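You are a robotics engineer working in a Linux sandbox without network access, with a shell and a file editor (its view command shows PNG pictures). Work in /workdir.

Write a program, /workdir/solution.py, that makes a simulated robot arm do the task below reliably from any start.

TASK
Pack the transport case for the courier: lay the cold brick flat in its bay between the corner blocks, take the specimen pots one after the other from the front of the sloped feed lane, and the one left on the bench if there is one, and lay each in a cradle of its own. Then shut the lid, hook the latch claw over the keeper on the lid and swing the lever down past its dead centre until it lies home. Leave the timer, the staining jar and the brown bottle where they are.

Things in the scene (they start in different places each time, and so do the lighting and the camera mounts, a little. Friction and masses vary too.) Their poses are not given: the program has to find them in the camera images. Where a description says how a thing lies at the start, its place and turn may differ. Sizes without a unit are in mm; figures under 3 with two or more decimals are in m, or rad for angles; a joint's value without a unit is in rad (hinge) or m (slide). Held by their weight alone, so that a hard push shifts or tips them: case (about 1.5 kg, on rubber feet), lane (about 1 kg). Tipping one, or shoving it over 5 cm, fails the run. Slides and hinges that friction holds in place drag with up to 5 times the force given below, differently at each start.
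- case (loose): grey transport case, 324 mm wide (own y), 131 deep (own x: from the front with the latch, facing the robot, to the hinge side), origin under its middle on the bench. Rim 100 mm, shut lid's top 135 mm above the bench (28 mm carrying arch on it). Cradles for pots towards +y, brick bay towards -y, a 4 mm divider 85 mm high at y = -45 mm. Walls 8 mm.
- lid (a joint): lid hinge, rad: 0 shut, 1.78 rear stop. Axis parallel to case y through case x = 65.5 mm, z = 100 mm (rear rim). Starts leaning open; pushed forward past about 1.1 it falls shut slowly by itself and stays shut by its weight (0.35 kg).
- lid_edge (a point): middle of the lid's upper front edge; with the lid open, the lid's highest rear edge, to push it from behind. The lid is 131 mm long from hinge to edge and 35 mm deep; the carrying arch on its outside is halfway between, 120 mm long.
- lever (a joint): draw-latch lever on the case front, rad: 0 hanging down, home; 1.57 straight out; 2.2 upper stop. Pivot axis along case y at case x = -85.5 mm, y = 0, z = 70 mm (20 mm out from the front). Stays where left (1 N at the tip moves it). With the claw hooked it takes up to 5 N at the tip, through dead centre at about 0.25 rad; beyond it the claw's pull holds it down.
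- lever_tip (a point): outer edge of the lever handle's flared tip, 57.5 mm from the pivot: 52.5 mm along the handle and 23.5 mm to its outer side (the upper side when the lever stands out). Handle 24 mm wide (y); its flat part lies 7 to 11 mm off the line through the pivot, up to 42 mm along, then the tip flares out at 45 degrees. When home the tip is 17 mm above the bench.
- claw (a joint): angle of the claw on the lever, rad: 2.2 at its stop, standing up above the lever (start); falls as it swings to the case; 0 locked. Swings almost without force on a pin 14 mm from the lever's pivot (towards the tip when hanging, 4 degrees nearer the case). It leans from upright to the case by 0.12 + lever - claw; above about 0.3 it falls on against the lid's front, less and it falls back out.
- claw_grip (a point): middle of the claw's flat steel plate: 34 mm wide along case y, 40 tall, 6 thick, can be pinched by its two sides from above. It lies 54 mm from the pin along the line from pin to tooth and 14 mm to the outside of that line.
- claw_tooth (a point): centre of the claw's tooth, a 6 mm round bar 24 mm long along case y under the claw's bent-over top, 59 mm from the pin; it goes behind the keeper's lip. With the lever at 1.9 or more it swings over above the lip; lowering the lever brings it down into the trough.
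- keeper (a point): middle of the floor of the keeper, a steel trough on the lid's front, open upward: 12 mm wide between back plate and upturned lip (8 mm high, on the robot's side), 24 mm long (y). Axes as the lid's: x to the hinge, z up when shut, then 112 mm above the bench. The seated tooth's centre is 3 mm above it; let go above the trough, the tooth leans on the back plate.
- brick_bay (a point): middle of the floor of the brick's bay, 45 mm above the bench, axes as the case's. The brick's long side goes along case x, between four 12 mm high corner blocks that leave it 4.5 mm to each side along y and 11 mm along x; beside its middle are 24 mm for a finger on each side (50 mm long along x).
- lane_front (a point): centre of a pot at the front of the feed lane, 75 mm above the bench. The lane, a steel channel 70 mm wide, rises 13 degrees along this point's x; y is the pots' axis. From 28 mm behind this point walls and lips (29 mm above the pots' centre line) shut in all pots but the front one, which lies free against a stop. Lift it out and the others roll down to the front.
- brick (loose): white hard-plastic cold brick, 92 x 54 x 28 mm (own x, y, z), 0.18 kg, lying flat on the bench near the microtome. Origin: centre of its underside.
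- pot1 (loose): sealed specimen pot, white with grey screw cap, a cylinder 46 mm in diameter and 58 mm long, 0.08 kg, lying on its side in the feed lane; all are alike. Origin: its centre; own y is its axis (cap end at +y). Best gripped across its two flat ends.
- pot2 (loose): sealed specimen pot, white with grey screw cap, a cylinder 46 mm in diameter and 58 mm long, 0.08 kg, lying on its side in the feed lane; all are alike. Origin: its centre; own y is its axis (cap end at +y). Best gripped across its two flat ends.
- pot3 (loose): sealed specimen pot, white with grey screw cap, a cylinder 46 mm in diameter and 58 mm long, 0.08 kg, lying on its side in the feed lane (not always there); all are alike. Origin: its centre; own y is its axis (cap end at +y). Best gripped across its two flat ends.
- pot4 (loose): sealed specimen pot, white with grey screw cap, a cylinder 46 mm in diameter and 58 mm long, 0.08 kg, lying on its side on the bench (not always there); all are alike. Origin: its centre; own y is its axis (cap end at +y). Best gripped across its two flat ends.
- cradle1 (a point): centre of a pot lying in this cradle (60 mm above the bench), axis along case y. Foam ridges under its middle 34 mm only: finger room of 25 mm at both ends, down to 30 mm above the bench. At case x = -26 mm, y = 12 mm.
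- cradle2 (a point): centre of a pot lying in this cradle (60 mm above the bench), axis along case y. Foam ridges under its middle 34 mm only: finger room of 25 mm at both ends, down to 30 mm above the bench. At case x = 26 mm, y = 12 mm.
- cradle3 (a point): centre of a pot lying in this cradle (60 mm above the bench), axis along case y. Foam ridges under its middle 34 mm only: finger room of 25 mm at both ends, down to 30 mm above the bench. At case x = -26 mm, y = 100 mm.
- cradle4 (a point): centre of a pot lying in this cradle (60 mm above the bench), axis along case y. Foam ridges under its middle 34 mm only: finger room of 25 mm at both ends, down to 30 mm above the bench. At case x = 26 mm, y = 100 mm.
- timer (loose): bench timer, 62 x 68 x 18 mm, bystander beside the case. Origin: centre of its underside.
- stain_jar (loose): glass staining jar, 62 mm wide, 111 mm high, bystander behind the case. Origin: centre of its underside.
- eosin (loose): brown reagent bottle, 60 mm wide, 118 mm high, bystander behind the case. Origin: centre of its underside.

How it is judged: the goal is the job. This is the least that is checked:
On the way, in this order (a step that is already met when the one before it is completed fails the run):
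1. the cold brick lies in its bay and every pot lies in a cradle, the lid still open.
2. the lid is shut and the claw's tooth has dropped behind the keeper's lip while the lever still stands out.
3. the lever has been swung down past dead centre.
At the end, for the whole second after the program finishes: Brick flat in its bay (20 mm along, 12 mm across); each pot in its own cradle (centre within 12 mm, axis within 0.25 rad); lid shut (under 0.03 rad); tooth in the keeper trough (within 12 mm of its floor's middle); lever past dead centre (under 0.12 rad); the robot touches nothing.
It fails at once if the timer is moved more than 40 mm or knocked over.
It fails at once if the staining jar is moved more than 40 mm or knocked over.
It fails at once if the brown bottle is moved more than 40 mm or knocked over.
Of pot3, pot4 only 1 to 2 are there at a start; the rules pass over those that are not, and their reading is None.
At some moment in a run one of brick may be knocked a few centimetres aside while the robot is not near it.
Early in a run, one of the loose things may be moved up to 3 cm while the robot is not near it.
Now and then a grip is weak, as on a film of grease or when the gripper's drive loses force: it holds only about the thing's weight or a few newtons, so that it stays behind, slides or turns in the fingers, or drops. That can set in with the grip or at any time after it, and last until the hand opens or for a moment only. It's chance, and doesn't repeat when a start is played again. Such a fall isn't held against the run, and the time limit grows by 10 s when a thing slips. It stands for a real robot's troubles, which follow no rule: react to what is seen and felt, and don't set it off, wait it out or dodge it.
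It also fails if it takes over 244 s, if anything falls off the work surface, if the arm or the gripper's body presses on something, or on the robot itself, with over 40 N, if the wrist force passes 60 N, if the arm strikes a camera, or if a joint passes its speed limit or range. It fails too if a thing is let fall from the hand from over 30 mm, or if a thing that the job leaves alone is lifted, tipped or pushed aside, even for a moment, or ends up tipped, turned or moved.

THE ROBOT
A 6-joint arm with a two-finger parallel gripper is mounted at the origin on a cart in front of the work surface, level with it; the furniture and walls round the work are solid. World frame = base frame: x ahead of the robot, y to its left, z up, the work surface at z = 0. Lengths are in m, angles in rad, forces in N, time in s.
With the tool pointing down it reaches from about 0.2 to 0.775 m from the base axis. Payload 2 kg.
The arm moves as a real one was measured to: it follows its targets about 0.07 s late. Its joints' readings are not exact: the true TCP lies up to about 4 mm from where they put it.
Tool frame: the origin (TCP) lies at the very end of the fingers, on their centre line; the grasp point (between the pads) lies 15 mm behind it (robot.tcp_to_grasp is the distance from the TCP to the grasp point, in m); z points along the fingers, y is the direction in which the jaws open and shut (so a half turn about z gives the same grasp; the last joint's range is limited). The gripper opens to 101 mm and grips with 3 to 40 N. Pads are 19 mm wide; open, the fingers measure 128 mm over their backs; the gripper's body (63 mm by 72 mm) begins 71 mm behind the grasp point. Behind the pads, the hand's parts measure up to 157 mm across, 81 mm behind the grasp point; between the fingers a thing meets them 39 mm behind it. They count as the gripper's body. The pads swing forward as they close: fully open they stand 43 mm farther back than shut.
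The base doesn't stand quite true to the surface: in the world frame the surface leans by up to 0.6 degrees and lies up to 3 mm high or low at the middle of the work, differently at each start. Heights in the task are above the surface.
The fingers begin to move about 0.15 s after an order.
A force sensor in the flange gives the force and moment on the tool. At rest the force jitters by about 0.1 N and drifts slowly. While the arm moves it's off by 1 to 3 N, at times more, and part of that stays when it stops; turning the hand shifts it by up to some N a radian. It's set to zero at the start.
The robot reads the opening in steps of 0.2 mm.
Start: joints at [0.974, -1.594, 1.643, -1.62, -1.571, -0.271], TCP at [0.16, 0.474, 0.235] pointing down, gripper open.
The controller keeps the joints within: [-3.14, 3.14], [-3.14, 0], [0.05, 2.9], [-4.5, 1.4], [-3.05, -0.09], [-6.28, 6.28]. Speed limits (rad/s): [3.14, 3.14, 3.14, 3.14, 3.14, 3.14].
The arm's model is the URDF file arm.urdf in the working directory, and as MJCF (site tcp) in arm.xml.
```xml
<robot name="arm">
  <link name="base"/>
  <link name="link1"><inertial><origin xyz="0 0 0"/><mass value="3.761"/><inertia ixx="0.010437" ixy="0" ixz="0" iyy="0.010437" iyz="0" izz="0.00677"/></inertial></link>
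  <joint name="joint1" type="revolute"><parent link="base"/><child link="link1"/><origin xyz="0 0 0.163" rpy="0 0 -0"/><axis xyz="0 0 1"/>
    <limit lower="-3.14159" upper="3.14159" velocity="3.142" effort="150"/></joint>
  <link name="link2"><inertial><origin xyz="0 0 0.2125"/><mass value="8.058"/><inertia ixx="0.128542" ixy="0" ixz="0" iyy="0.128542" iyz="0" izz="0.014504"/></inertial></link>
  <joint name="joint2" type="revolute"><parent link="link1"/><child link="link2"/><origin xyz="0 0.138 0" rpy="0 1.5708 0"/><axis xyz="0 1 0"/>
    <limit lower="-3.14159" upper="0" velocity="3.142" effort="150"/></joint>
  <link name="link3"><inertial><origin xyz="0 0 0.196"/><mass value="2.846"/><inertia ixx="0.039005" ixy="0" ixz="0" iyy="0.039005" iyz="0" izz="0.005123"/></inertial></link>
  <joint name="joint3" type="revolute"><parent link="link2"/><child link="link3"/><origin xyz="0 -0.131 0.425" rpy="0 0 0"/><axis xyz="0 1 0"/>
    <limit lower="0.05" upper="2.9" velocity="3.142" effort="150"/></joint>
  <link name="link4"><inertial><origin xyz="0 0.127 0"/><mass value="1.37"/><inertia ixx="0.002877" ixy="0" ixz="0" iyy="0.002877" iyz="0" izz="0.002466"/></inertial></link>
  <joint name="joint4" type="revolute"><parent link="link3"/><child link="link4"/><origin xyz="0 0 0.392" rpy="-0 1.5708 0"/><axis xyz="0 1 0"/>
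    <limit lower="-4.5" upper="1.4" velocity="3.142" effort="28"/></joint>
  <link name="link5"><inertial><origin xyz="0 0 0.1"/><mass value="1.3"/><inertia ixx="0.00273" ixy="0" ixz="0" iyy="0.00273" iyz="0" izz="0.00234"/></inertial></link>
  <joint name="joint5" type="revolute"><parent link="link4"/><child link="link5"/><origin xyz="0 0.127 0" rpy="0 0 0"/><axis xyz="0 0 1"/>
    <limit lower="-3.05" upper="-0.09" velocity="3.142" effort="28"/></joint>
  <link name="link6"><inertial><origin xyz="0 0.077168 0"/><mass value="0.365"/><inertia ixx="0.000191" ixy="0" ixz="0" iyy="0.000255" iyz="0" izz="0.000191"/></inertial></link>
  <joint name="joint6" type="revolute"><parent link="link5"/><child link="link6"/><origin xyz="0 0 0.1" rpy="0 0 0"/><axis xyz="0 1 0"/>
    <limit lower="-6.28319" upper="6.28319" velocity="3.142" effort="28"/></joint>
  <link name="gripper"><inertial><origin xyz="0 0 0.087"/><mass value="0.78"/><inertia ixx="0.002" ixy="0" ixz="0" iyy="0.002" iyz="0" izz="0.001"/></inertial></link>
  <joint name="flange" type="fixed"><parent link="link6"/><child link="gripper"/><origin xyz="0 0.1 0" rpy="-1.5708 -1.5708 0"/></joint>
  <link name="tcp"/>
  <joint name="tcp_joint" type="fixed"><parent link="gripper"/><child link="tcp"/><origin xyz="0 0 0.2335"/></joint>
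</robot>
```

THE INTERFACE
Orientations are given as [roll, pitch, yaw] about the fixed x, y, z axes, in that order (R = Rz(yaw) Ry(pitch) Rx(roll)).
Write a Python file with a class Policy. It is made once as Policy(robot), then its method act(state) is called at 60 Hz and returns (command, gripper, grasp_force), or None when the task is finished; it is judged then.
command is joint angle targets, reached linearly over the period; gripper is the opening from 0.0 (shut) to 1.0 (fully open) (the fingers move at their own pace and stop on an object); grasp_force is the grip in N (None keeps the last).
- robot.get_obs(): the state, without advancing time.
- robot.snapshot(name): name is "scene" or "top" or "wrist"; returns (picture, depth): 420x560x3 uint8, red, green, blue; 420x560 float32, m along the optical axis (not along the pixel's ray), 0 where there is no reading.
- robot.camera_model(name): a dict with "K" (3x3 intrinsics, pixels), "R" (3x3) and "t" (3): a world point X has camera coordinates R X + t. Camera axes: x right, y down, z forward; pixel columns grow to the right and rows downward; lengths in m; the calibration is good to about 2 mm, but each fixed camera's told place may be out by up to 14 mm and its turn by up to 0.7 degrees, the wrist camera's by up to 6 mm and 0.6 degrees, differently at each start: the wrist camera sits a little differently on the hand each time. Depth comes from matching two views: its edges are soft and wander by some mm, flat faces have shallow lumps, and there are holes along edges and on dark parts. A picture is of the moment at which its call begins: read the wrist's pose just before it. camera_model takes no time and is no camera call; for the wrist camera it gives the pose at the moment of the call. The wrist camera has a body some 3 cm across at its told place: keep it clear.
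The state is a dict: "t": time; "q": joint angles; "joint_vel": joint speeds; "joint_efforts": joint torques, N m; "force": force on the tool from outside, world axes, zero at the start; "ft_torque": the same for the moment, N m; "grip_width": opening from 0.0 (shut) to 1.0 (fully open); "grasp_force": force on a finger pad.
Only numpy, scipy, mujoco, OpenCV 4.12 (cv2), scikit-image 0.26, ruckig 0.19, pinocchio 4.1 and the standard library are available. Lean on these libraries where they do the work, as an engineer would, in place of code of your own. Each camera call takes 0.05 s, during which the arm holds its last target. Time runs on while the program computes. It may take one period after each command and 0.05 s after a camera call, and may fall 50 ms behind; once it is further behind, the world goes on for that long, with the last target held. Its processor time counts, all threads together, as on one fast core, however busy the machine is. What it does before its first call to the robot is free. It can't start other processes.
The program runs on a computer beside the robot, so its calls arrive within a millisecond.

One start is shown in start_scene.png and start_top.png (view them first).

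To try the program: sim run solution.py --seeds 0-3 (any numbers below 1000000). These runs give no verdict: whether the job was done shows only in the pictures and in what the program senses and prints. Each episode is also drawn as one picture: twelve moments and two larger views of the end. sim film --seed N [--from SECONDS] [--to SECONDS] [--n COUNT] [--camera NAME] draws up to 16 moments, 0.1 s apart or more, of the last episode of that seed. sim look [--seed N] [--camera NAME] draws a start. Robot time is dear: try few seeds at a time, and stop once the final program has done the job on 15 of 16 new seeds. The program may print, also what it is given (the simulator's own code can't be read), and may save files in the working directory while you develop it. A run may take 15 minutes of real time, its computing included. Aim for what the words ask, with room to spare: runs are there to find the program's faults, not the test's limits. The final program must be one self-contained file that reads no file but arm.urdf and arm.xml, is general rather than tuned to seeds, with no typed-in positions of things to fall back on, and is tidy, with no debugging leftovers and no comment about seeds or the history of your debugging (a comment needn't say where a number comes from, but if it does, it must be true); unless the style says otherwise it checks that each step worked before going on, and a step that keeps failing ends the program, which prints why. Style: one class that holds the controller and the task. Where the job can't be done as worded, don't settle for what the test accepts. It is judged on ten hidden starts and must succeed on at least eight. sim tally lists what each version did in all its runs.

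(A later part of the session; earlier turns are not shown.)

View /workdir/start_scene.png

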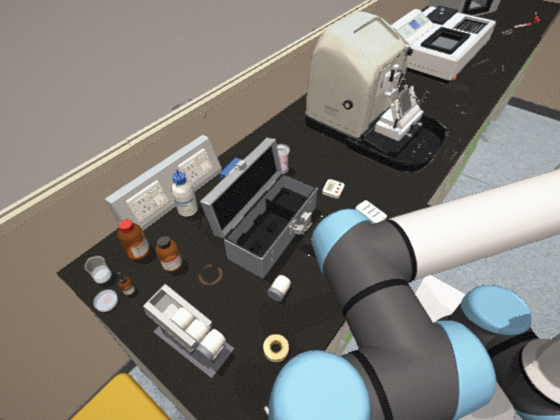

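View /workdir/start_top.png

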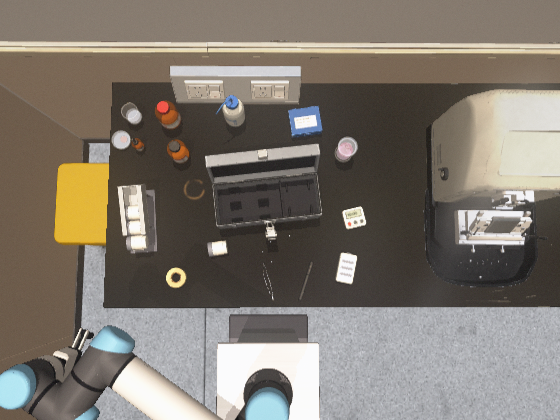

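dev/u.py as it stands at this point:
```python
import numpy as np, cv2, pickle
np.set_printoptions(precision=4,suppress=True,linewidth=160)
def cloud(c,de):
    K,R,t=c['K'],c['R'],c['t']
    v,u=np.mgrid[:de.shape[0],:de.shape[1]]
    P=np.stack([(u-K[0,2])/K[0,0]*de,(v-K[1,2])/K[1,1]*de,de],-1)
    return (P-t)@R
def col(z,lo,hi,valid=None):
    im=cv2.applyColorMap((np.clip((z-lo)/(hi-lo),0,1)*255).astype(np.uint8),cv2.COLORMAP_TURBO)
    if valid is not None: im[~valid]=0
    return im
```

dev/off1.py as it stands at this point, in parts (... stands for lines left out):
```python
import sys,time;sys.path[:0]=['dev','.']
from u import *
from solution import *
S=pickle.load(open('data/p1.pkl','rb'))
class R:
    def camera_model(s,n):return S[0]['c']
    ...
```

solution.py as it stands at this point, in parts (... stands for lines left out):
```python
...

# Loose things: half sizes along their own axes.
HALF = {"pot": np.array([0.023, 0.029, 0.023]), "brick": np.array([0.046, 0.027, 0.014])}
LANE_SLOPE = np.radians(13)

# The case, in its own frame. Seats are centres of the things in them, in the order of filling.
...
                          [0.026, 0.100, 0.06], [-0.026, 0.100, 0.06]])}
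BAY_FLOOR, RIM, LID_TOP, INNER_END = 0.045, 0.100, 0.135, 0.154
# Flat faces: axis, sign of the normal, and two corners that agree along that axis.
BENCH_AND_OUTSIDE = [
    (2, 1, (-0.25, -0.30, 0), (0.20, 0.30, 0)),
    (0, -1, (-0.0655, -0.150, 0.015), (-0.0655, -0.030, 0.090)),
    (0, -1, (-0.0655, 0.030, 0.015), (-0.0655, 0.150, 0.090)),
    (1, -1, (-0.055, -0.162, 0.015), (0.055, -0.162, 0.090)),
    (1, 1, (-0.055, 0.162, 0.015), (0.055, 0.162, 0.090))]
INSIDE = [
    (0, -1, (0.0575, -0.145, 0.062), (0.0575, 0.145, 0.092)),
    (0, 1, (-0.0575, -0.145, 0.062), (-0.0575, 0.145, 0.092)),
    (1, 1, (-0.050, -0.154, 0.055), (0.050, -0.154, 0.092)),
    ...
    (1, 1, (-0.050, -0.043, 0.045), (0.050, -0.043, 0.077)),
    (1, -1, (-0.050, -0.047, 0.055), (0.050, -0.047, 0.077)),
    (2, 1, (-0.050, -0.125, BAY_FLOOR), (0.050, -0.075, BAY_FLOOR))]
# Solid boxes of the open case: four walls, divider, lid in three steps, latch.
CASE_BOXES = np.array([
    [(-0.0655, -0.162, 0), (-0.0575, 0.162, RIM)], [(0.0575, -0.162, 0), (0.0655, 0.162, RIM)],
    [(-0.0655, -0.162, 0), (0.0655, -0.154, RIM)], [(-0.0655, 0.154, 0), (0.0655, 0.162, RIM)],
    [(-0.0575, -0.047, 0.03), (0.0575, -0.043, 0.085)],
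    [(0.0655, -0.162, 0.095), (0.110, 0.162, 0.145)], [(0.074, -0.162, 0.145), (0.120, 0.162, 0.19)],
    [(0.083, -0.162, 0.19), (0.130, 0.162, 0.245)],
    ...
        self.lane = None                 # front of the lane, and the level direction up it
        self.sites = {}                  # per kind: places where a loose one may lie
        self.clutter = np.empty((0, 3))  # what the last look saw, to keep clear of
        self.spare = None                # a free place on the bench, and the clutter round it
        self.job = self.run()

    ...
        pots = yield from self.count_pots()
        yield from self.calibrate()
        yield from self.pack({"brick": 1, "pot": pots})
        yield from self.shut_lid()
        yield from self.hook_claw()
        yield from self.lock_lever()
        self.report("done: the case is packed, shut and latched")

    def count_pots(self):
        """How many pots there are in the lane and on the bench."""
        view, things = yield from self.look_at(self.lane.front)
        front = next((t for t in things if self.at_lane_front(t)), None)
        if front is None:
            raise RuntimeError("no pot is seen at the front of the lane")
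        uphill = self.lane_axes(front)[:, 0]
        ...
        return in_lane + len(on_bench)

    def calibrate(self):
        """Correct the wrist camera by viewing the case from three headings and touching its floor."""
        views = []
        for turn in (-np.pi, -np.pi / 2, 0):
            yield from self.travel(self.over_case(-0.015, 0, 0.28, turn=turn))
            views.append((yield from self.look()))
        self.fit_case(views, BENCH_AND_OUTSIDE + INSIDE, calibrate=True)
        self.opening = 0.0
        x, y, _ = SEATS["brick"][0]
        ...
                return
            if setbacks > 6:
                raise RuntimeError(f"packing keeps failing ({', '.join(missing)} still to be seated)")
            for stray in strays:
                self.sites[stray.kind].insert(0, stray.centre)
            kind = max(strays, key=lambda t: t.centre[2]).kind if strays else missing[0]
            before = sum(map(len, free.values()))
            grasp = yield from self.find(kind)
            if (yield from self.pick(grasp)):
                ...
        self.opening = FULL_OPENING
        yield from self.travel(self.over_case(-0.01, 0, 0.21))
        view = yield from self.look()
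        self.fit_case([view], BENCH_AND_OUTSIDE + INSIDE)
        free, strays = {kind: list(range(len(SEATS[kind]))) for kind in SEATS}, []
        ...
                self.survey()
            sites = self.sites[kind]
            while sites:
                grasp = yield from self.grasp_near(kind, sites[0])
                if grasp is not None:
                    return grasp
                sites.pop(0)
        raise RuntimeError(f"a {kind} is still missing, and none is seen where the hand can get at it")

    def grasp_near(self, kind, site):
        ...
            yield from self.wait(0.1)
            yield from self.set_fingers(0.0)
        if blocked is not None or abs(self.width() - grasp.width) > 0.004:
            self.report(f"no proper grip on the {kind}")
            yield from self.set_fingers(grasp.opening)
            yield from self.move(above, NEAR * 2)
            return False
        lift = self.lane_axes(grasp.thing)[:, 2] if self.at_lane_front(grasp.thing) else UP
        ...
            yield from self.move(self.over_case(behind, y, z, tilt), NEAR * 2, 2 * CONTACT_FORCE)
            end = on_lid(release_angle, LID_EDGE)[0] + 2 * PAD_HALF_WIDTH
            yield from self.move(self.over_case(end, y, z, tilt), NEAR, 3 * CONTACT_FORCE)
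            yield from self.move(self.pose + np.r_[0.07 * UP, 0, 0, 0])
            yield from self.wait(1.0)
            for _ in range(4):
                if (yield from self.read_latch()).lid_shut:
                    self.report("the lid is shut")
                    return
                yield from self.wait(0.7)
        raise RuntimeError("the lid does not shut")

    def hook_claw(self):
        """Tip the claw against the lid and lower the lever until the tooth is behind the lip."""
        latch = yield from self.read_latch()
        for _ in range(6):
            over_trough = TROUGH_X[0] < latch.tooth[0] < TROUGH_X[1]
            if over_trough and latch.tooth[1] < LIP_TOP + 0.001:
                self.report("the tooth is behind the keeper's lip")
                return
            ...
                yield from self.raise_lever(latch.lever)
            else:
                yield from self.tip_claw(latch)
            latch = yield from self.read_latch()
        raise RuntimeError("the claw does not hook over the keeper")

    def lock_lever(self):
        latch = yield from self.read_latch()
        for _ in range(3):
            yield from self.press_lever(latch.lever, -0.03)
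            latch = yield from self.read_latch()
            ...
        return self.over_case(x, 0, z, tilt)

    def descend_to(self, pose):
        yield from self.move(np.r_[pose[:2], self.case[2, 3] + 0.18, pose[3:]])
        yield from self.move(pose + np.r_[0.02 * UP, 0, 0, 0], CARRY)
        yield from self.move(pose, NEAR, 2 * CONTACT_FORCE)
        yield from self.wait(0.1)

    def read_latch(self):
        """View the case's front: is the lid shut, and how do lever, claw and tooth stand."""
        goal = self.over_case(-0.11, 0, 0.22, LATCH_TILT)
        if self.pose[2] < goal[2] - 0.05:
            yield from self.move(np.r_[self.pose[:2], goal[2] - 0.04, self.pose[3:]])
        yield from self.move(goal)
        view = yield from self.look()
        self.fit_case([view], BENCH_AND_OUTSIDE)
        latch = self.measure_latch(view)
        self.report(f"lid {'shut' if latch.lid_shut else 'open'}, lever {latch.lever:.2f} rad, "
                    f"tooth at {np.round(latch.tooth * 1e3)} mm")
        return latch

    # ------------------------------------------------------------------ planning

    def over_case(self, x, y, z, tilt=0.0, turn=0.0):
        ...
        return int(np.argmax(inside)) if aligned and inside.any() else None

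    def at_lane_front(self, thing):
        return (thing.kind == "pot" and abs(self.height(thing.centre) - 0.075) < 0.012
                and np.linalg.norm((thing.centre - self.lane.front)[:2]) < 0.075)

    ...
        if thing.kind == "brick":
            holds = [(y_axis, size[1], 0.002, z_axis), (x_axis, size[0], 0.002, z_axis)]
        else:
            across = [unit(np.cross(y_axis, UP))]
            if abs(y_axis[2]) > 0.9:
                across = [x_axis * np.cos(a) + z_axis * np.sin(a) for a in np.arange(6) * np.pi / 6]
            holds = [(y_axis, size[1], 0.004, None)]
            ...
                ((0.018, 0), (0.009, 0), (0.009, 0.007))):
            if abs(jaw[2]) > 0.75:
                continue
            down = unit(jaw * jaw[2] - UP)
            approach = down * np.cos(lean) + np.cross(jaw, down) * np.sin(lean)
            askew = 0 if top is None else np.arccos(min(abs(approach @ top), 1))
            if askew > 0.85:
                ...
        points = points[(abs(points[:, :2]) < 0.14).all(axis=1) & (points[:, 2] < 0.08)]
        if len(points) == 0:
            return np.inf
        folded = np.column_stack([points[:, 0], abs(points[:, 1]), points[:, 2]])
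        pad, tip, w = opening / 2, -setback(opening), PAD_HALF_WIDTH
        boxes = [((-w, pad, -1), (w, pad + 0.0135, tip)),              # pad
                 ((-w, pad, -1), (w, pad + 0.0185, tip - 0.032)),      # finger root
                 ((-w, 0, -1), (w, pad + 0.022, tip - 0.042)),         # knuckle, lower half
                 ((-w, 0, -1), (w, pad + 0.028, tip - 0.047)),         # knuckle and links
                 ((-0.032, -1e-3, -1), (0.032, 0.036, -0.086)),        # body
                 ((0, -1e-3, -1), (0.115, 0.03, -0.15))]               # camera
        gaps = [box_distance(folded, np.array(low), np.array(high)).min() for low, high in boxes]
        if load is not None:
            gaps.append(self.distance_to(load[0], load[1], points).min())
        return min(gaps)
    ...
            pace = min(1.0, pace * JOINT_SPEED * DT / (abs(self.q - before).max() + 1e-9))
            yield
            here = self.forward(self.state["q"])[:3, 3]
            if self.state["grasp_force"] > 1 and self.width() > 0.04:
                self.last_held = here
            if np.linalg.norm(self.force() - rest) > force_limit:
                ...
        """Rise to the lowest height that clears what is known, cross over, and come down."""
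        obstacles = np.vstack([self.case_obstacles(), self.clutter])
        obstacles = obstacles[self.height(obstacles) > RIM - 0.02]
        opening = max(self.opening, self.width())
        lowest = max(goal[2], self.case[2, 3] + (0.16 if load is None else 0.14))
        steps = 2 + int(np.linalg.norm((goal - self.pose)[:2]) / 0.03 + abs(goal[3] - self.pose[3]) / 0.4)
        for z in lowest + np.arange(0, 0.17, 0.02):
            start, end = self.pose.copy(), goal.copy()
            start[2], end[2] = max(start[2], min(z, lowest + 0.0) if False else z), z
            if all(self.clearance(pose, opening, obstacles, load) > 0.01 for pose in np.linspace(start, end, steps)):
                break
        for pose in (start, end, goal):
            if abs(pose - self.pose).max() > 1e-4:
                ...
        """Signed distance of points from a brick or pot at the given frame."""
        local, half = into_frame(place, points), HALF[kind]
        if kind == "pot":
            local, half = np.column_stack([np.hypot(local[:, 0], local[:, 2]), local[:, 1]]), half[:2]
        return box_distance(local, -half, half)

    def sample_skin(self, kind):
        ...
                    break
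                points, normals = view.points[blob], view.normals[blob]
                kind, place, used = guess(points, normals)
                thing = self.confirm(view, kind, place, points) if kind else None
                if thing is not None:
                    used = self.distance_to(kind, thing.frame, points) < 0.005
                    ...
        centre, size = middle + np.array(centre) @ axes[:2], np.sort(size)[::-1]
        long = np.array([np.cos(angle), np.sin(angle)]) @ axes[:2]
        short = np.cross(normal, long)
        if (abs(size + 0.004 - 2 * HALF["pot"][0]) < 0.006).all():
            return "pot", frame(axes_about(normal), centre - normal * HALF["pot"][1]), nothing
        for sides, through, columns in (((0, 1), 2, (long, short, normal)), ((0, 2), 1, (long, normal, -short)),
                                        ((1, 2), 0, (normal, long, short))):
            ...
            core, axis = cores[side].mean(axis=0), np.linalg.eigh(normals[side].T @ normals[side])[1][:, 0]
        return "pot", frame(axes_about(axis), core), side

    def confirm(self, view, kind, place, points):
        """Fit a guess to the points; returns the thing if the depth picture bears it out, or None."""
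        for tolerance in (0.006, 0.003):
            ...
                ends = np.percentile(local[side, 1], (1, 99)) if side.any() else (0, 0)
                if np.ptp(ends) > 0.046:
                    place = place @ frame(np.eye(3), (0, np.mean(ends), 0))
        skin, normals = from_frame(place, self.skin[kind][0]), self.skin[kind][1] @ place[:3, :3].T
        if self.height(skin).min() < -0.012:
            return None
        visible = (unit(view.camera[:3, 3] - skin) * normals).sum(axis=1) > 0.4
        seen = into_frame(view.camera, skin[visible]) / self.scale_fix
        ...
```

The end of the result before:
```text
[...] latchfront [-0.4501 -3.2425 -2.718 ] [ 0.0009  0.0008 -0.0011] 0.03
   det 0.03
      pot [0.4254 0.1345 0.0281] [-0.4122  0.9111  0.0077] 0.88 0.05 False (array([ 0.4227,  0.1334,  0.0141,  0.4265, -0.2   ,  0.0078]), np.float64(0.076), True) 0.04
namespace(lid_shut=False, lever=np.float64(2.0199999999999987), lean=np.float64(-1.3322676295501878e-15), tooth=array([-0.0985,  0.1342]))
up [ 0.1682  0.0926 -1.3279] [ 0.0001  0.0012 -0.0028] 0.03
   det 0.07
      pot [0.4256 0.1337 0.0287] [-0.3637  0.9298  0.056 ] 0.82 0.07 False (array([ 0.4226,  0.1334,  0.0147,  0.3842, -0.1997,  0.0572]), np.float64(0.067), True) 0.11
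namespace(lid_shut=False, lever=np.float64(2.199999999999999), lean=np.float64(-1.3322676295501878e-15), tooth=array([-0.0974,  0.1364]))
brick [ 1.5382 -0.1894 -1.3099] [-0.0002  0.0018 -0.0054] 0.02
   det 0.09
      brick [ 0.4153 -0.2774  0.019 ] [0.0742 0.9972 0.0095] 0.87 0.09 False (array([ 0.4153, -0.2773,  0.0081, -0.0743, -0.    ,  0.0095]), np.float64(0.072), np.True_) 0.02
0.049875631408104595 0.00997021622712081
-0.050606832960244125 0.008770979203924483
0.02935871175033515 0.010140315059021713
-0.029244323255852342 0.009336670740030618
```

```bash
cd /workdir; cat >> dev/u.py <<'E'
def plot(A,B,lo,hi,sc,im=None,colr=(0,0,0),dot=0):
    W,H=int((hi[0]-lo[0])*sc),int((hi[1]-lo[1])*sc)
    if im is None:
        im=np.full((H,W,3),255,np.uint8)
        for g in range(-400,400,10):
            c=(150,150,255) if g%50==0 else (230,230,230)
            cv2.line(im,(int((g-lo[0])*sc),0),(int((g-lo[0])*sc),H),c);cv2.line(im,(0,int((hi[1]-g)*sc)),(W,int((hi[1]-g)*sc)),c)
            if g%50==0: cv2.putText(im,str(g),(int((g-lo[0])*sc),H-3),0,.4,(0,0,255));cv2.putText(im,str(g),(0,int((hi[1]-g)*sc)),0,.4,(0,0,255))
    u=((A*1e3-lo[0])*sc).astype(int);v=((hi[1]-B*1e3)*sc).astype(int);ok=(u>=0)&(u<W-dot)&(v>=0)&(v<H-dot)
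    for a in range(dot+1):
        for b in range(dot+1): im[v[ok]+a,u[ok]+b]=colr
    return im
E
cat > dev/off2.py <<'E'
import sys,time;sys.path[:0]=['dev','.']
from u import *
from solution import *
S=pickle.load(open('data/p1.pkl','rb'))
class R:
    def camera_model(s,n):return S[0]['c']
    def snapshot(s,n):return S[0]['im'],S[0]['de']
P=Policy(R());P.q=S[0]['st']['q'];P.pose=hand_pose(P.forward(P.q));P.survey()
def V(i):
    s=S[i];return P.make_view(s['im'],s['de'],s['c'],frame(s['R'],s['p']))
F=BENCH_AND_OUTSIDE+INSIDE
P.fit_case([V(i) for i in range(7,19)],F,True);print(P.case,P.mount_fix,P.scale_fix,sep='\n')
for i in range(7,19):
    v=V(i);L=into_frame(P.case,v.points);N=v.normals@P.case[:3,:3];o=[]
    for a,sg,lo,hi in F:
        m=.004*np.eye(3)[a];k=(N[:,a]*sg>.9)&((L>lo-m)&(L<hi+m)).all(1)
        o.append(f'{1e3*np.median(L[k,a]-lo[a]):5.1f}/{k.sum():<5d}' if k.sum()>5 else ' '*11)
    print(f"{S[i]['tag']:10s}",*o)
ims=[]
for i in (8,9,14,16):
    v=V(i);t=[t for t in P.detect(v,S[i]['p'],.25) if t.kind=='pot'];t=min(t,key=lambda t:t.centre[0])
    ax=t.frame[:3,1]*[1,1,0];ax=unit(ax)*np.sign(ax[1]);f=frame(axes_about(ax),t.centre)
    L=into_frame(f,v.points);r=np.hypot(L[:,0],L[:,2]);m=(r<.03)&(abs(L[:,1])<.04)
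    print(np.percentile(v.pale[m&(L[:,1]<.01)],[10,50,90]),np.percentile(v.pale[m&(L[:,1]>.02)],[10,50,90]))
    ims.append(plot(L[m,1],r[m],(-40,0),(40,32),9,dot=1))
row=[]
for i in (14,16,17):
    v=V(i);L=into_frame(P.case,v.points);m=abs(L[:,1])<.009
    im=plot(L[m,0],L[m,2],(-150,40),(-54,160),5,dot=1)
    o=np.r_[on_lever(2.02,LEVER_OUTLINE),on_claw(2.02,-.03,CLAW_OUTLINE)];row.append(plot(o[:,0],o[:,1],(-150,40),(-54,160),5,im,(0,0,255),2))
cv2.imwrite('m.png',np.vstack([np.hstack(ims[:2]),np.hstack(ims[2:]),np.hstack(row)]))
E
python3 dev/off2.py
```

View /workdir/m.png

```text
[[ 0.9935  0.1142 -0.003   0.562 ]
 [-0.1142  0.9934 -0.0065  0.0411]
 [ 0.0022  0.0068  1.      0.0055]
 [ 0.      0.      0.      1.    ]]
[[ 0.9999  0.0069  0.0122 -0.0046]
 [-0.0068  1.     -0.0007 -0.0037]
 [-0.0122  0.0006  0.9999 -0.0014]
 [ 0.      0.      0.      1.    ]]
[0.9927 0.9927 0.9972]
lane         0.0/8570                0.1/790                -0.7/315    -0.4/304                                                                          
lane2        0.4/8621                0.9/62                 -0.3/900                                                                                      
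pot         -0.2/19509  -0.1/498    -0.1/1216                           -0.1/188                                         0.5/127                -0.2/554  
caseA       -0.1/18882   0.3/379     0.0/361                             0.1/718                 0.3/221     0.3/301    -0.6/35     -0.8/43      0.2/705  
caseC        0.1/8393                                                    0.1/353    -0.1/147     0.1/305                -0.7/184                 0.4/726  
caseB        0.1/11481                                                              -0.2/645    -0.1/280    -0.2/348     0.2/93     -1.2/41      0.6/799  
caseA2       0.1/18595   0.1/285    -0.0/299                             0.1/1175                0.1/571    -0.3/723    -0.6/7                   0.4/1314 
latch       -0.2/29561  -0.0/1477   -0.1/863                                                                 0.8/16     -1.2/6                  -0.2/639  
latchside    0.0/10233  -0.3/315    -0.1/1358                           -0.2/1273                0.3/448                 0.2/598                 0.3/201  
latchfront  -1.2/26014   0.2/2650    0.3/1946                            0.4/853                                                                          
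up          -0.3/24589  -0.3/1192    0.1/625                             0.7/6                   0.3/133     0.7/29     -0.3/14      1.1/31     -0.4/519  
brick        0.1/18179   0.3/1097                0.2/380                                                                            -0.8/7                
[173. 183. 189.] [ 96.  99. 110.]
[151. 162. 166.] [ 38.  61. 101.]
[ 58. 247. 247.] [ 82. 215. 240.]
[ 45.7 229.  247. ] [ 62.7 111.  191.6]
```

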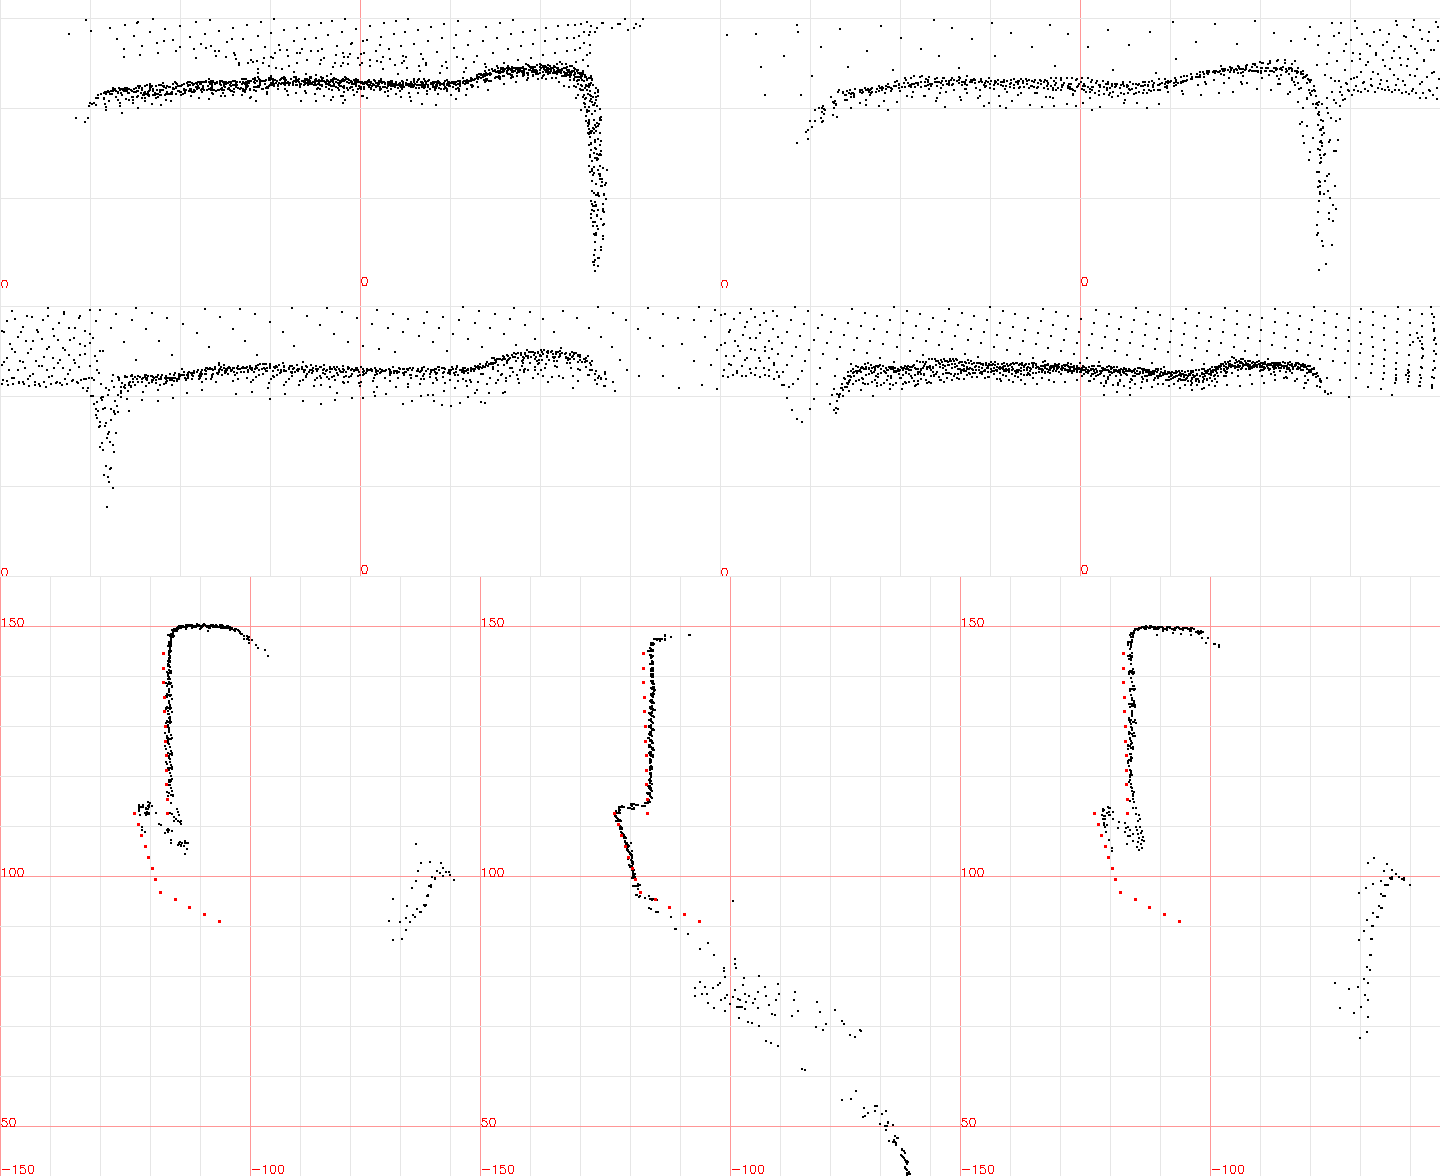

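```bash
cd /workdir; cat > dev/ed1.py <<'E'
import re
s=open('solution.py').read()
def rep(a,b):
    global s
    assert s.count(a)==1,(s.count(a),a)
    s=s.replace(a,b)
rep('''LANE_SLOPE =''','''POT_BODY_RADIUS, POT_CAP_RADIUS, POT_CAP_FROM = 0.0225, 0.024, 0.014
LANE_SLOPE =''')
rep('''BENCH_AND_OUTSIDE = [
    (2, 1, (-0.25, -0.30, 0), (0.20, 0.30, 0)),
    (0, -1, (-0.0655, -0.150, 0.015), (-0.0655, -0.030, 0.090)),
    (0, -1, (-0.0655, 0.030, 0.015), (-0.0655, 0.150, 0.090)),
    (1, -1, (-0.055, -0.162, 0.015), (0.055, -0.162, 0.090)),
    (1, 1, (-0.055, 0.162, 0.015), (0.055, 0.162, 0.090))]
INSIDE = [
''','''BENCH_AND_FRONT = [
    (2, 1, (-0.20, -0.30, 0), (0.20, 0.30, 0)),
    (0, -1, (-0.0655, -0.150, 0.015), (-0.0655, -0.030, 0.090)),
    (0, -1, (-0.0655, 0.030, 0.015), (-0.0655, 0.150, 0.090))]
OPEN_CASE = BENCH_AND_FRONT + [
''')
s=s.replace('BENCH_AND_OUTSIDE + INSIDE','OPEN_CASE').replace('BENCH_AND_OUTSIDE','BENCH_AND_FRONT')
rep('four walls, divider, lid in three steps, latch.','four walls, two floors, divider, lid in three steps, latch.')
rep('''    [(-0.0575, -0.047, 0.03),''','''    [(-0.0575, -0.154, 0.037), (0.0575, -0.047, BAY_FLOOR)], [(-0.0575, -0.043, 0.025), (0.0575, 0.154, 0.033)],
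    [(-0.0575, -0.047, 0.03),''')
rep('''        self.spare = None ''','''        self.last_held = None            # where the hand last had something in it
        self.spare = None ''')
rep('''        front = next((t for t in things if self.at_lane_front(t)), None)
''','''        front = min(filter(self.at_lane_front, things), key=lambda t: t.centre @ self.lane.direction, default=None)
''')
rep('''        for turn in (-np.pi, -np.pi / 2, 0):
            yield from self.travel(self.over_case(-0.015, 0, 0.28, turn=turn))
''','''        for y, z, turn in ((0.02, 0.29, -np.pi), (0.02, 0.29, -np.pi / 2), (0.02, 0.29, 0), (-0.06, 0.18, 0)):
            yield from self.travel(self.over_case(-0.015, y, z, turn=turn))
''')
rep('by viewing the case from three headings and touching its floor','by viewing the case from several sides and touching its floor')
rep('''            for stray in strays:
                self.sites[stray.kind].insert(0, stray.centre)
            kind = max(strays, key=lambda t: t.centre[2]).kind if strays else missing[0]
''','''            if strays:
                uppermost = max(strays, key=lambda t: t.centre[2])
                kind = uppermost.kind
                self.sites[kind].insert(0, uppermost.centre)
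            else:
                kind = missing[0]
''')
rep('''                grasp = yield from self.grasp_near(kind, sites[0])
                if grasp is not None:
                    return grasp
                sites.pop(0)
''','''                grasp = yield from self.grasp_near(kind, sites.pop(0))
                if grasp is not None:
                    if self.at_lane_front(grasp.thing):
                        sites.insert(0, grasp.thing.centre)
                    return grasp
''')
rep('''            self.report(f"no proper grip on the {kind}")
''','''            self.report(f"no proper grip on the {kind}")
            self.sites[kind].insert(0, grasp.thing.centre)
''')
rep('''            yield from self.move(self.pose + np.r_[0.07 * UP, 0, 0, 0])
            yield from self.wait(1.0)
''','''            yield from self.move(self.over_case(end, y, 0.26, tilt))
            yield from self.move(self.over_case(-0.15, y, 0.26, tilt))
''')
rep('''        yield from self.move(np.r_[pose[:2], self.case[2, 3] + 0.18, pose[3:]])
        yield from self.move(pose + np.r_[0.02 * UP, 0, 0, 0], CARRY)
''','''        yield from self.move(np.r_[pose[:2], max(pose[2] + 0.02, self.pose[2]), pose[3:]], CARRY)
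        yield from self.move(pose + np.r_[0.02 * UP, 0, 0, 0], CARRY)
''')
rep('''        goal = self.over_case(-0.11, 0, 0.22, LATCH_TILT)
        if self.pose[2] < goal[2] - 0.05:
            yield from self.move(np.r_[self.pose[:2], goal[2] - 0.04, self.pose[3:]])
        yield from self.move(goal)
''','''        yield from self.move(self.over_case(-0.15, 0.045, 0.15, 0.6), CARRY)
''')
rep('''        latch = yield from self.read_latch()
        for _ in range(6):''','''        for _ in range(6):''')
rep('''    def hook_claw(self):''','''    def hook_claw(self, latch):''')
rep('''lip")
                return
''','''lip")
                return latch
''')
rep('''    def lock_lever(self):
        latch = yield from self.read_latch()
''','''    def lock_lever(self, latch):
''')
rep('''                if (yield from self.read_latch()).lid_shut:
                    self.report("the lid is shut")
                    return
''','''                latch = yield from self.read_latch()
                if latch.lid_shut:
                    return latch
''')
rep('''        yield from self.shut_lid()
        yield from self.hook_claw()
        yield from self.lock_lever()
''','''        latch = yield from self.shut_lid()
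        latch = yield from self.hook_claw(latch)
        yield from self.lock_lever(latch)
''')
rep('''abs(self.height(thing.centre) - 0.075) < 0.012''','''abs(self.height(thing.centre) - 0.075) < 0.016''')
rep('''            across = [unit(np.cross(y_axis, UP))]
''','''            across = [unit(np.cross(y_axis, UP))]
''')
rep('''            down = unit(jaw * jaw[2] - UP)
''','''            if abs(jaw[2]) < 0.06:
                jaw = unit(jaw * (1, 1, 0))
            down = unit(jaw * jaw[2] - UP)
''')
rep('''        boxes = [((-w, pad, -1), (w, pad + 0.0135, tip)),              # pad
                 ((-w, pad, -1), (w, pad + 0.0185, tip - 0.032)),      # finger root
                 ((-w, 0, -1), (w, pad + 0.022, tip - 0.042)),         # knuckle, lower half
                 ((-w, 0, -1), (w, pad + 0.028, tip - 0.047)),         # knuckle and links
                 ((-0.032, -1e-3, -1), (0.032, 0.036, -0.086)),        # body
                 ((0, -1e-3, -1), (0.115, 0.03, -0.15))]               # camera
        gaps = [box_distance(folded, np.array(low), np.array(high)).min() for low, high in boxes]
''','''        # Each part is a box from its leading corner back along the hand: (x from, x to, half width, z).
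        parts = [(-w, w, pad + 0.0135, tip),            # pads and the room between them
                 (-w, w, pad + 0.0185, tip - 0.032),    # finger roots
                 (-w, w, pad + 0.022, tip - 0.042),     # knuckles
                 (-w, w, pad + 0.028, tip - 0.047),     # links
                 (-0.032, 0.032, 0.036, -0.086),        # body
                 (0, 0.115, 0.03, -0.15)]               # camera
        gaps = [box_distance(points, np.array([x0, -y, -1]), np.array([x1, y, z])).min() for x0, x1, y, z in parts]
''')
rep('''        folded = np.column_stack([points[:, 0], abs(points[:, 1]), points[:, 2]])
''','')
rep('''self.state["grasp_force"] > 1 and self.width() > 0.04''','''self.opening == 0 and self.width() > 0.04''')
rep('''        opening = max(self.opening, self.width())
''','''        openings = (self.width(),) if load else (self.width(), self.opening)
''')
rep('''max(start[2], min(z, lowest + 0.0) if False else z), z
            if all(self.clearance(pose, opening, obstacles, load) > 0.01 for pose in np.linspace(start, end, steps)):
''','''max(start[2], z), z
            if all(self.clearance(pose, opening, obstacles, load) > 0.01
                   for pose, opening in product(np.linspace(start, end, steps), openings)):
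''')
rep('''            local, half = np.column_stack([np.hypot(local[:, 0], local[:, 2]), local[:, 1]]), half[:2]
''','''            radius = np.interp(local[:, 1] - POT_CAP_FROM, (-0.002, 0.002), (POT_BODY_RADIUS, POT_CAP_RADIUS))
            local, half = np.column_stack([np.hypot(local[:, 0], local[:, 2]) + half[0] - radius, local[:, 1]]), half[:2]
''')
rep('''        if (abs(size + 0.004 - 2 * HALF["pot"][0]) < 0.006).all():
''','''        outermost = np.linalg.norm(points[face] - centre, axis=1).max()
        if (abs(size + 0.004 - 2 * HALF["pot"][0]) < 0.006).all() and outermost < 0.58 * size[0]:
''')
rep('self.confirm(view, kind, place, points) if','self.confirm(view, kind, place) if')
a=s.index('    def confirm(');b=s.index('        skin, normals = from_frame(place')
s=s[:a]+'''    def confirm(self, view, kind, place):
        """Fit a guess to the view; returns the thing if the pictures bear it out, or None."""
        near = (np.linalg.norm(view.points - place[:3, 3], axis=1) < 0.07) & (view.facing > 0.35)
        points, pale = view.points[near], view.pale[near]
        for tolerance in (0.005, 0.003, 0.002):
            if kind == "pot":
                local = into_frame(place, points)
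                side = (abs(np.hypot(local[:, 0], local[:, 2]) - HALF[kind][0]) < 0.0025) & (abs(local[:, 1]) < 0.045)
                if side.sum() > 80:
                    ends = np.percentile(local[side, 1], (1, 99))
                    cap_side = -np.sign(np.cov(local[side, 1], pale[side])[0, 1]) or 1
                    shift = np.mean(ends) if 0.046 < np.ptp(ends) < 0.066 else 0
                    place = place @ frame(np.diag([cap_side, cap_side, 1]), (0, shift, 0))
            on_skin = abs(self.distance_to(kind, place, points)) < tolerance
            if on_skin.sum() < 80 or np.percentile(pale[on_skin], 75) < WHITE:
                return None
            close = points[on_skin][::1 + on_skin.sum() // 400]
            fit = least_squares(
                lambda x: np.r_[self.distance_to(kind, place @ nudge(x), close) / 0.001, 10 * x[:3], 1000 * x[3:]],
                np.zeros(6), loss="soft_l1", x_scale=[1, 1, 1, 0.03, 0.03, 0.03], max_nfev=6)
            place = place @ nudge(fit.x)
'''+s[b:]
rep('''        if self.height(skin).min() < -0.012:
''','''        local = into_frame(self.case, skin)
        floor = 0.033 if (abs(local.mean(axis=0)[:2]) < (0.06, 0.16)).all() else 0
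        if local[:, 2].min() < floor - 0.012:
''')
rep('''LANE_SLOPE =''','''WHITE = 110  # least value of the darkest colour channel on white plastic
LANE_SLOPE =''')
open('solution.py','w').write(s)
E
python3 dev/ed1.py; sed -i 's/BENCH_AND_OUTSIDE+INSIDE/OPEN_CASE/; s/(10,11,12)/(10,11,12,13)/' dev/off1.py; python3 dev/off1.py
cat > dev/wrap.py <<'E'

import pickle, os, time
_P=Policy
class Policy(_P):
    def __init__(s,robot):
        s.rec=[];s.log=[];s.tops=[];s.notes=[]
        super().__init__(robot)
    def make_view(s,picture,depth,camera,hand):
        import sys
        tag=sys._getframe(2).f_code.co_name
        s.rec.append(dict(tag=f"{tag} {s.state['t']:.1f}",im=picture,de=depth,c=camera,hand=hand,case=s.case.copy(),mount=s.mount_fix.copy(),scale=s.scale_fix.copy(),w=s.width()))
        return super().make_view(picture,depth,camera,hand)
    def survey(s):
        r=s.robot;me=s
        class R:
            def camera_model(_,n): _.c=r.camera_model(n);return _.c
            def snapshot(_,n):
                a=r.snapshot(n);me.tops.append((_.c,*a));return a
        s.robot=R()
        try: super().survey()
        finally: s.robot=r
    def fit_case(s,views,faces,calibrate=False):
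        c=s.case.copy();super().fit_case(views,faces,calibrate);d=np.linalg.inv(c)@s.case
        if calibrate: print('   case',np.round(s.case[:3,3],3),round(s.over_case(0,0,0)[3],3),np.round(s.scale_fix,4))
        elif VERB or np.abs(d[:3,3]).max()>.0015: print('   case shift',np.round(d[:3,3]*1e3,1),np.round(Rotation.from_matrix(d[:3,:3]).as_rotvec(),3))
    def detect(s,view,around,radius):
        th=super().detect(view,around,radius);s.rec[-1]['things']=[vars(t) for t in th]
        if VERB or s.rec[-1]['tag'].startswith('inspect'): print('   ',s.rec[-1]['tag'],[(t.kind[0],*np.round(into_frame(s.case,t.centre)*1e3).astype(int).tolist(),round(float(t.matched),2),round(float(t.through),2)) for t in th])
        return th
    def measure_held(s,view,kind):
        h=super().measure_held(view,kind)
        print('    held',None if h is None else (np.round(h[:3,3]*1e3,1),np.round(h[:3,1],2),np.round(h[:3,2],2)),round(s.width(),4))
        return h
    def pick(s,g):
        print('    pick',g.thing.kind,np.round(into_frame(s.case,g.thing.centre),3),np.round(g.pose[3:],2),round(g.opening,3),g.direct)
        return (yield from super().pick(g))
    def move(s,goal,speed=FAST,force_limit=np.inf):
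        r=yield from super().move(goal,speed,force_limit)
        if r is not None: print(f"    contact {s.state['t']:.1f} short by",np.round((r-goal[:3])*1e3,1),speed)
        return r
    def act(s,st):
        try: r=super().act(st)
        except Exception:
            import traceback;print(traceback.format_exc());r=None
        s.log.append(np.r_[st['t'],s.pose,s.forward(st['q'])[:3,3],st['force'],st['grip_width'],st['grasp_force'],s.opening,st['joint_vel']])
        if r is None or (st['t']>240 and not hasattr(s,'saved')):
            s.saved=1
            n=f"data/r_{int(time.time()*10)%10**7}.pkl";pickle.dump(dict(rec=s.rec,log=np.array(s.log),tops=s.tops,case=s.case),open(n,'wb'));print(n)
        return r
E
cat > dev/mk.sh <<'E'
#!/bin/bash
cd /workdir; (cat solution.py; echo "VERB=${1:-0}"; cat dev/wrap.py; [ -n "$2" ] && cat $2) > dev/rec.py; true
E
chmod +x dev/mk.sh
```

```text
0.11860394477844238 [[ 0.9923  0.1237  0.      0.5732]
 [-0.1237  0.9923  0.      0.0381]
 [ 0.     -0.      1.      0.    ]
 [ 0.      0.      0.      1.    ]] namespace(front=array([0.4668, 0.3575, 0.075 ]), direction=array([0.9945, 0.1049, 0.    ])) {'brick': [array([ 0.4191, -0.2755,  0.0147]), array([ 0.5589, -0.2642,  0.0108]), array([0.4325, 0.1338, 0.0259])], 'pot': [array([0.4668, 0.3575, 0.075 ]), array([0.4325, 0.1338, 0.0259])]}
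0.07752799987792969
0.2826235294342041
[[ 0.9931  0.1169 -0.0017  0.562 ]
 [-0.1169  0.9931 -0.0063  0.041 ]
 [ 0.001   0.0064  1.      0.0063]
 [ 0.      0.      0.      1.    ]]
[[ 0.9999  0.0034  0.0102 -0.004 ]
 [-0.0034  1.     -0.002  -0.0031]
 [-0.0102  0.0019  0.9999 -0.0007]
 [ 0.      0.      0.      1.    ]]
[0.993  0.993  0.9943]
lane [-2.4292  0.0181 -0.862 ] [ 0.0023  0.003  -0.0067] 0.04
   det 0.24
      pot [0.4586 0.3476 0.0814] [-0.231   0.9729  0.0038] 0.84 0.06 True (array([ 0.4586,  0.3476,  0.0671,  0.2331, -0.    ,  0.    ]), np.float64(0.076), True) 0.04
      pot [0.5016 0.3613 0.0932] [-0.1962  0.9775  0.077 ] 0.77 0.05 True None 0.1
      pot [0.5466 0.3648 0.1024] [-0.198   0.9801 -0.0134] 0.68 0.01 False None 0.11
the wrist camera does not show the case
lane2 [0. 0. 0.] [ 0. -0. -0.] 0.04
   det 0.21
      pot [0.4586 0.3484 0.0815] [-0.205   0.9787  0.0111] 0.91 0.04 True (array([ 0.4586,  0.3484,  0.0672,  0.2064, -0.    ,  0.    ]), np.float64(0.076), True) 0.04
      pot [0.503  0.3566 0.0924] [-0.2424  0.97   -0.0191] 0.65 0.0 True None 0.13
pot [-0.8111 -0.1663 -0.6284] [-0.0002  0.0009 -0.001 ] 0.04
   det 0.25
      pot [0.4224 0.1382 0.0276] [-0.3551  0.9346  0.0217] 0.84 0.05 False (array([ 0.4198,  0.1372,  0.0136,  0.3631, -0.2   , -0.    ]), np.float64(0.076), True) 0.06
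      pot [0.4595 0.3481 0.0808] [-0.2239  0.9745  0.0147] 0.86 0.04 True (array([ 0.4595,  0.3481,  0.0665,  0.2258, -0.    ,  0.    ]), np.float64(0.076), True) 0.04
      pot [0.5045 0.3547 0.0919] [-0.2525  0.9669 -0.036 ] 0.81 0.01 True None 0.11
      pot [0.5454 0.3737 0.1022] [-0.2115  0.9691  0.1274] 0.59 0.01 False None 0.13
caseA [-0.0124 -0.0653 -0.1611] [-0.0006 -0.0003  0.0013] 0.04
   det 0.04
      pot [0.4261 0.1298 0.0274] [ 0.3823 -0.9212 -0.0733] 0.87 0.08 False (array([0.4288, 0.1314, 0.0208, 0.358 , 0.4487, 0.0814]), np.float64(0.067), True) 0.13
caseC [0.0995 0.0275 0.1963] [ 0.0006 -0.0011 -0.0008] 0.03
   det 0.04
      pot [0.4252 0.1296 0.0277] [ 0.3465 -0.9359 -0.0626] 0.83 0.11 False (array([0.428 , 0.1311, 0.0211, 0.3244, 0.4491, 0.0695]), np.float64(0.067), True) 0.13
caseB [-0.0042  0.0481  0.1873] [ 0.0004  0.0002 -0.0017] 0.03
   det 0.02
      pot [0.4242 0.1322 0.0274] [ 0.3051 -0.9505 -0.0592] 0.73 0.1 False (array([0.4302, 0.1341, 0.0145, 0.3106, 0.45  , 0.    ]), np.float64(0.067), True) 0.07
caseA2 [ 0.0167 -0.0476 -0.0639] [-0.0005  0.0004 -0.0003] 0.03
   det 0.04
      pot [0.4255 0.1306 0.0277] [ 0.3443 -0.9364 -0.0681] 0.84 0.03 False (array([0.4284, 0.1321, 0.0211, 0.3194, 0.4489, 0.0756]), np.float64(0.067), True) 0.13
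latch [ 0.0808  0.3946 -0.6873] [ 0.0001  0.0002 -0.0008] 0.02
   det 0.05
      pot [0.4263 0.1305 0.0272] [ 0.3736 -0.9245 -0.0752] 0.82 0.09 False (array([ 0.4233,  0.1304,  0.0132,  0.3993, -0.1994,  0.0768]), np.float64(0.067), True) 0.16
namespace(lid_shut=False, lever=np.float64(2.1899999999999986), lean=np.float64(-0.010000000000001563), tooth=array([-0.098 ,  0.1363]))
latchside [ 0.094   0.0237 -0.3758] [-0.0011 -0.0016 -0.0026] 0.03
   det 0.04
      pot [0.4238 0.1348 0.0275] [-0.3394  0.9406  0.0115] 0.77 0.02 False (array([ 0.4211,  0.1338,  0.0135,  0.3463, -0.2   , -0.    ]), np.float64(0.067), True) 0.04
latchfront [ 0.0638 -3.0967 -1.9549] [ 0.0022  0.0011 -0.0011] 0.03
   det 0.05
      pot [0.4246 0.1365 0.0268] [-0.3872  0.9219 -0.0096] 0.87 0.09 False (array([ 0.422 ,  0.1354,  0.0128,  0.3976, -0.2   , -0.    ]), np.float64(0.076), True) 0.04
namespace(lid_shut=False, lever=np.float64(2.0199999999999987), lean=np.float64(-1.3322676295501878e-15), tooth=array([-0.0985,  0.1342]))
up [ 0.0581 -0.0577 -0.7787] [-0.0002 -0.0002 -0.0029] 0.02
   det 0.07
      pot [0.4266 0.1308 0.0273] [ 0.3747 -0.9238 -0.0787] 0.8 0.1 False (array([ 0.4266,  0.1308,  0.0097, -1.1855, -0.    ,  0.    ]), np.float64(0.064), False) 0.14
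namespace(lid_shut=False, lever=np.float64(2.1899999999999986), lean=np.float64(-0.010000000000001563), tooth=array([-0.098 ,  0.1363]))
brick [ 2.6212 -1.6153 -0.7061] [-0.0008  0.001  -0.0212] 0.02
   det 0.07
      brick [ 0.4125 -0.2693  0.0178] [-0.0838 -0.9965 -0.0021] 0.8 0.11 False (array([ 0.4125, -0.2693,  0.0069, -0.0839, -0.    ,  0.    ]), np.float64(0.072), np.True_) 0.02
0.05011274449619618 0.010941321386833123
-0.05043168611464427 0.00990662787424802
0.029593300873269723 0.011014835112251407
-0.029150365545053573 0.010306976978700907
```

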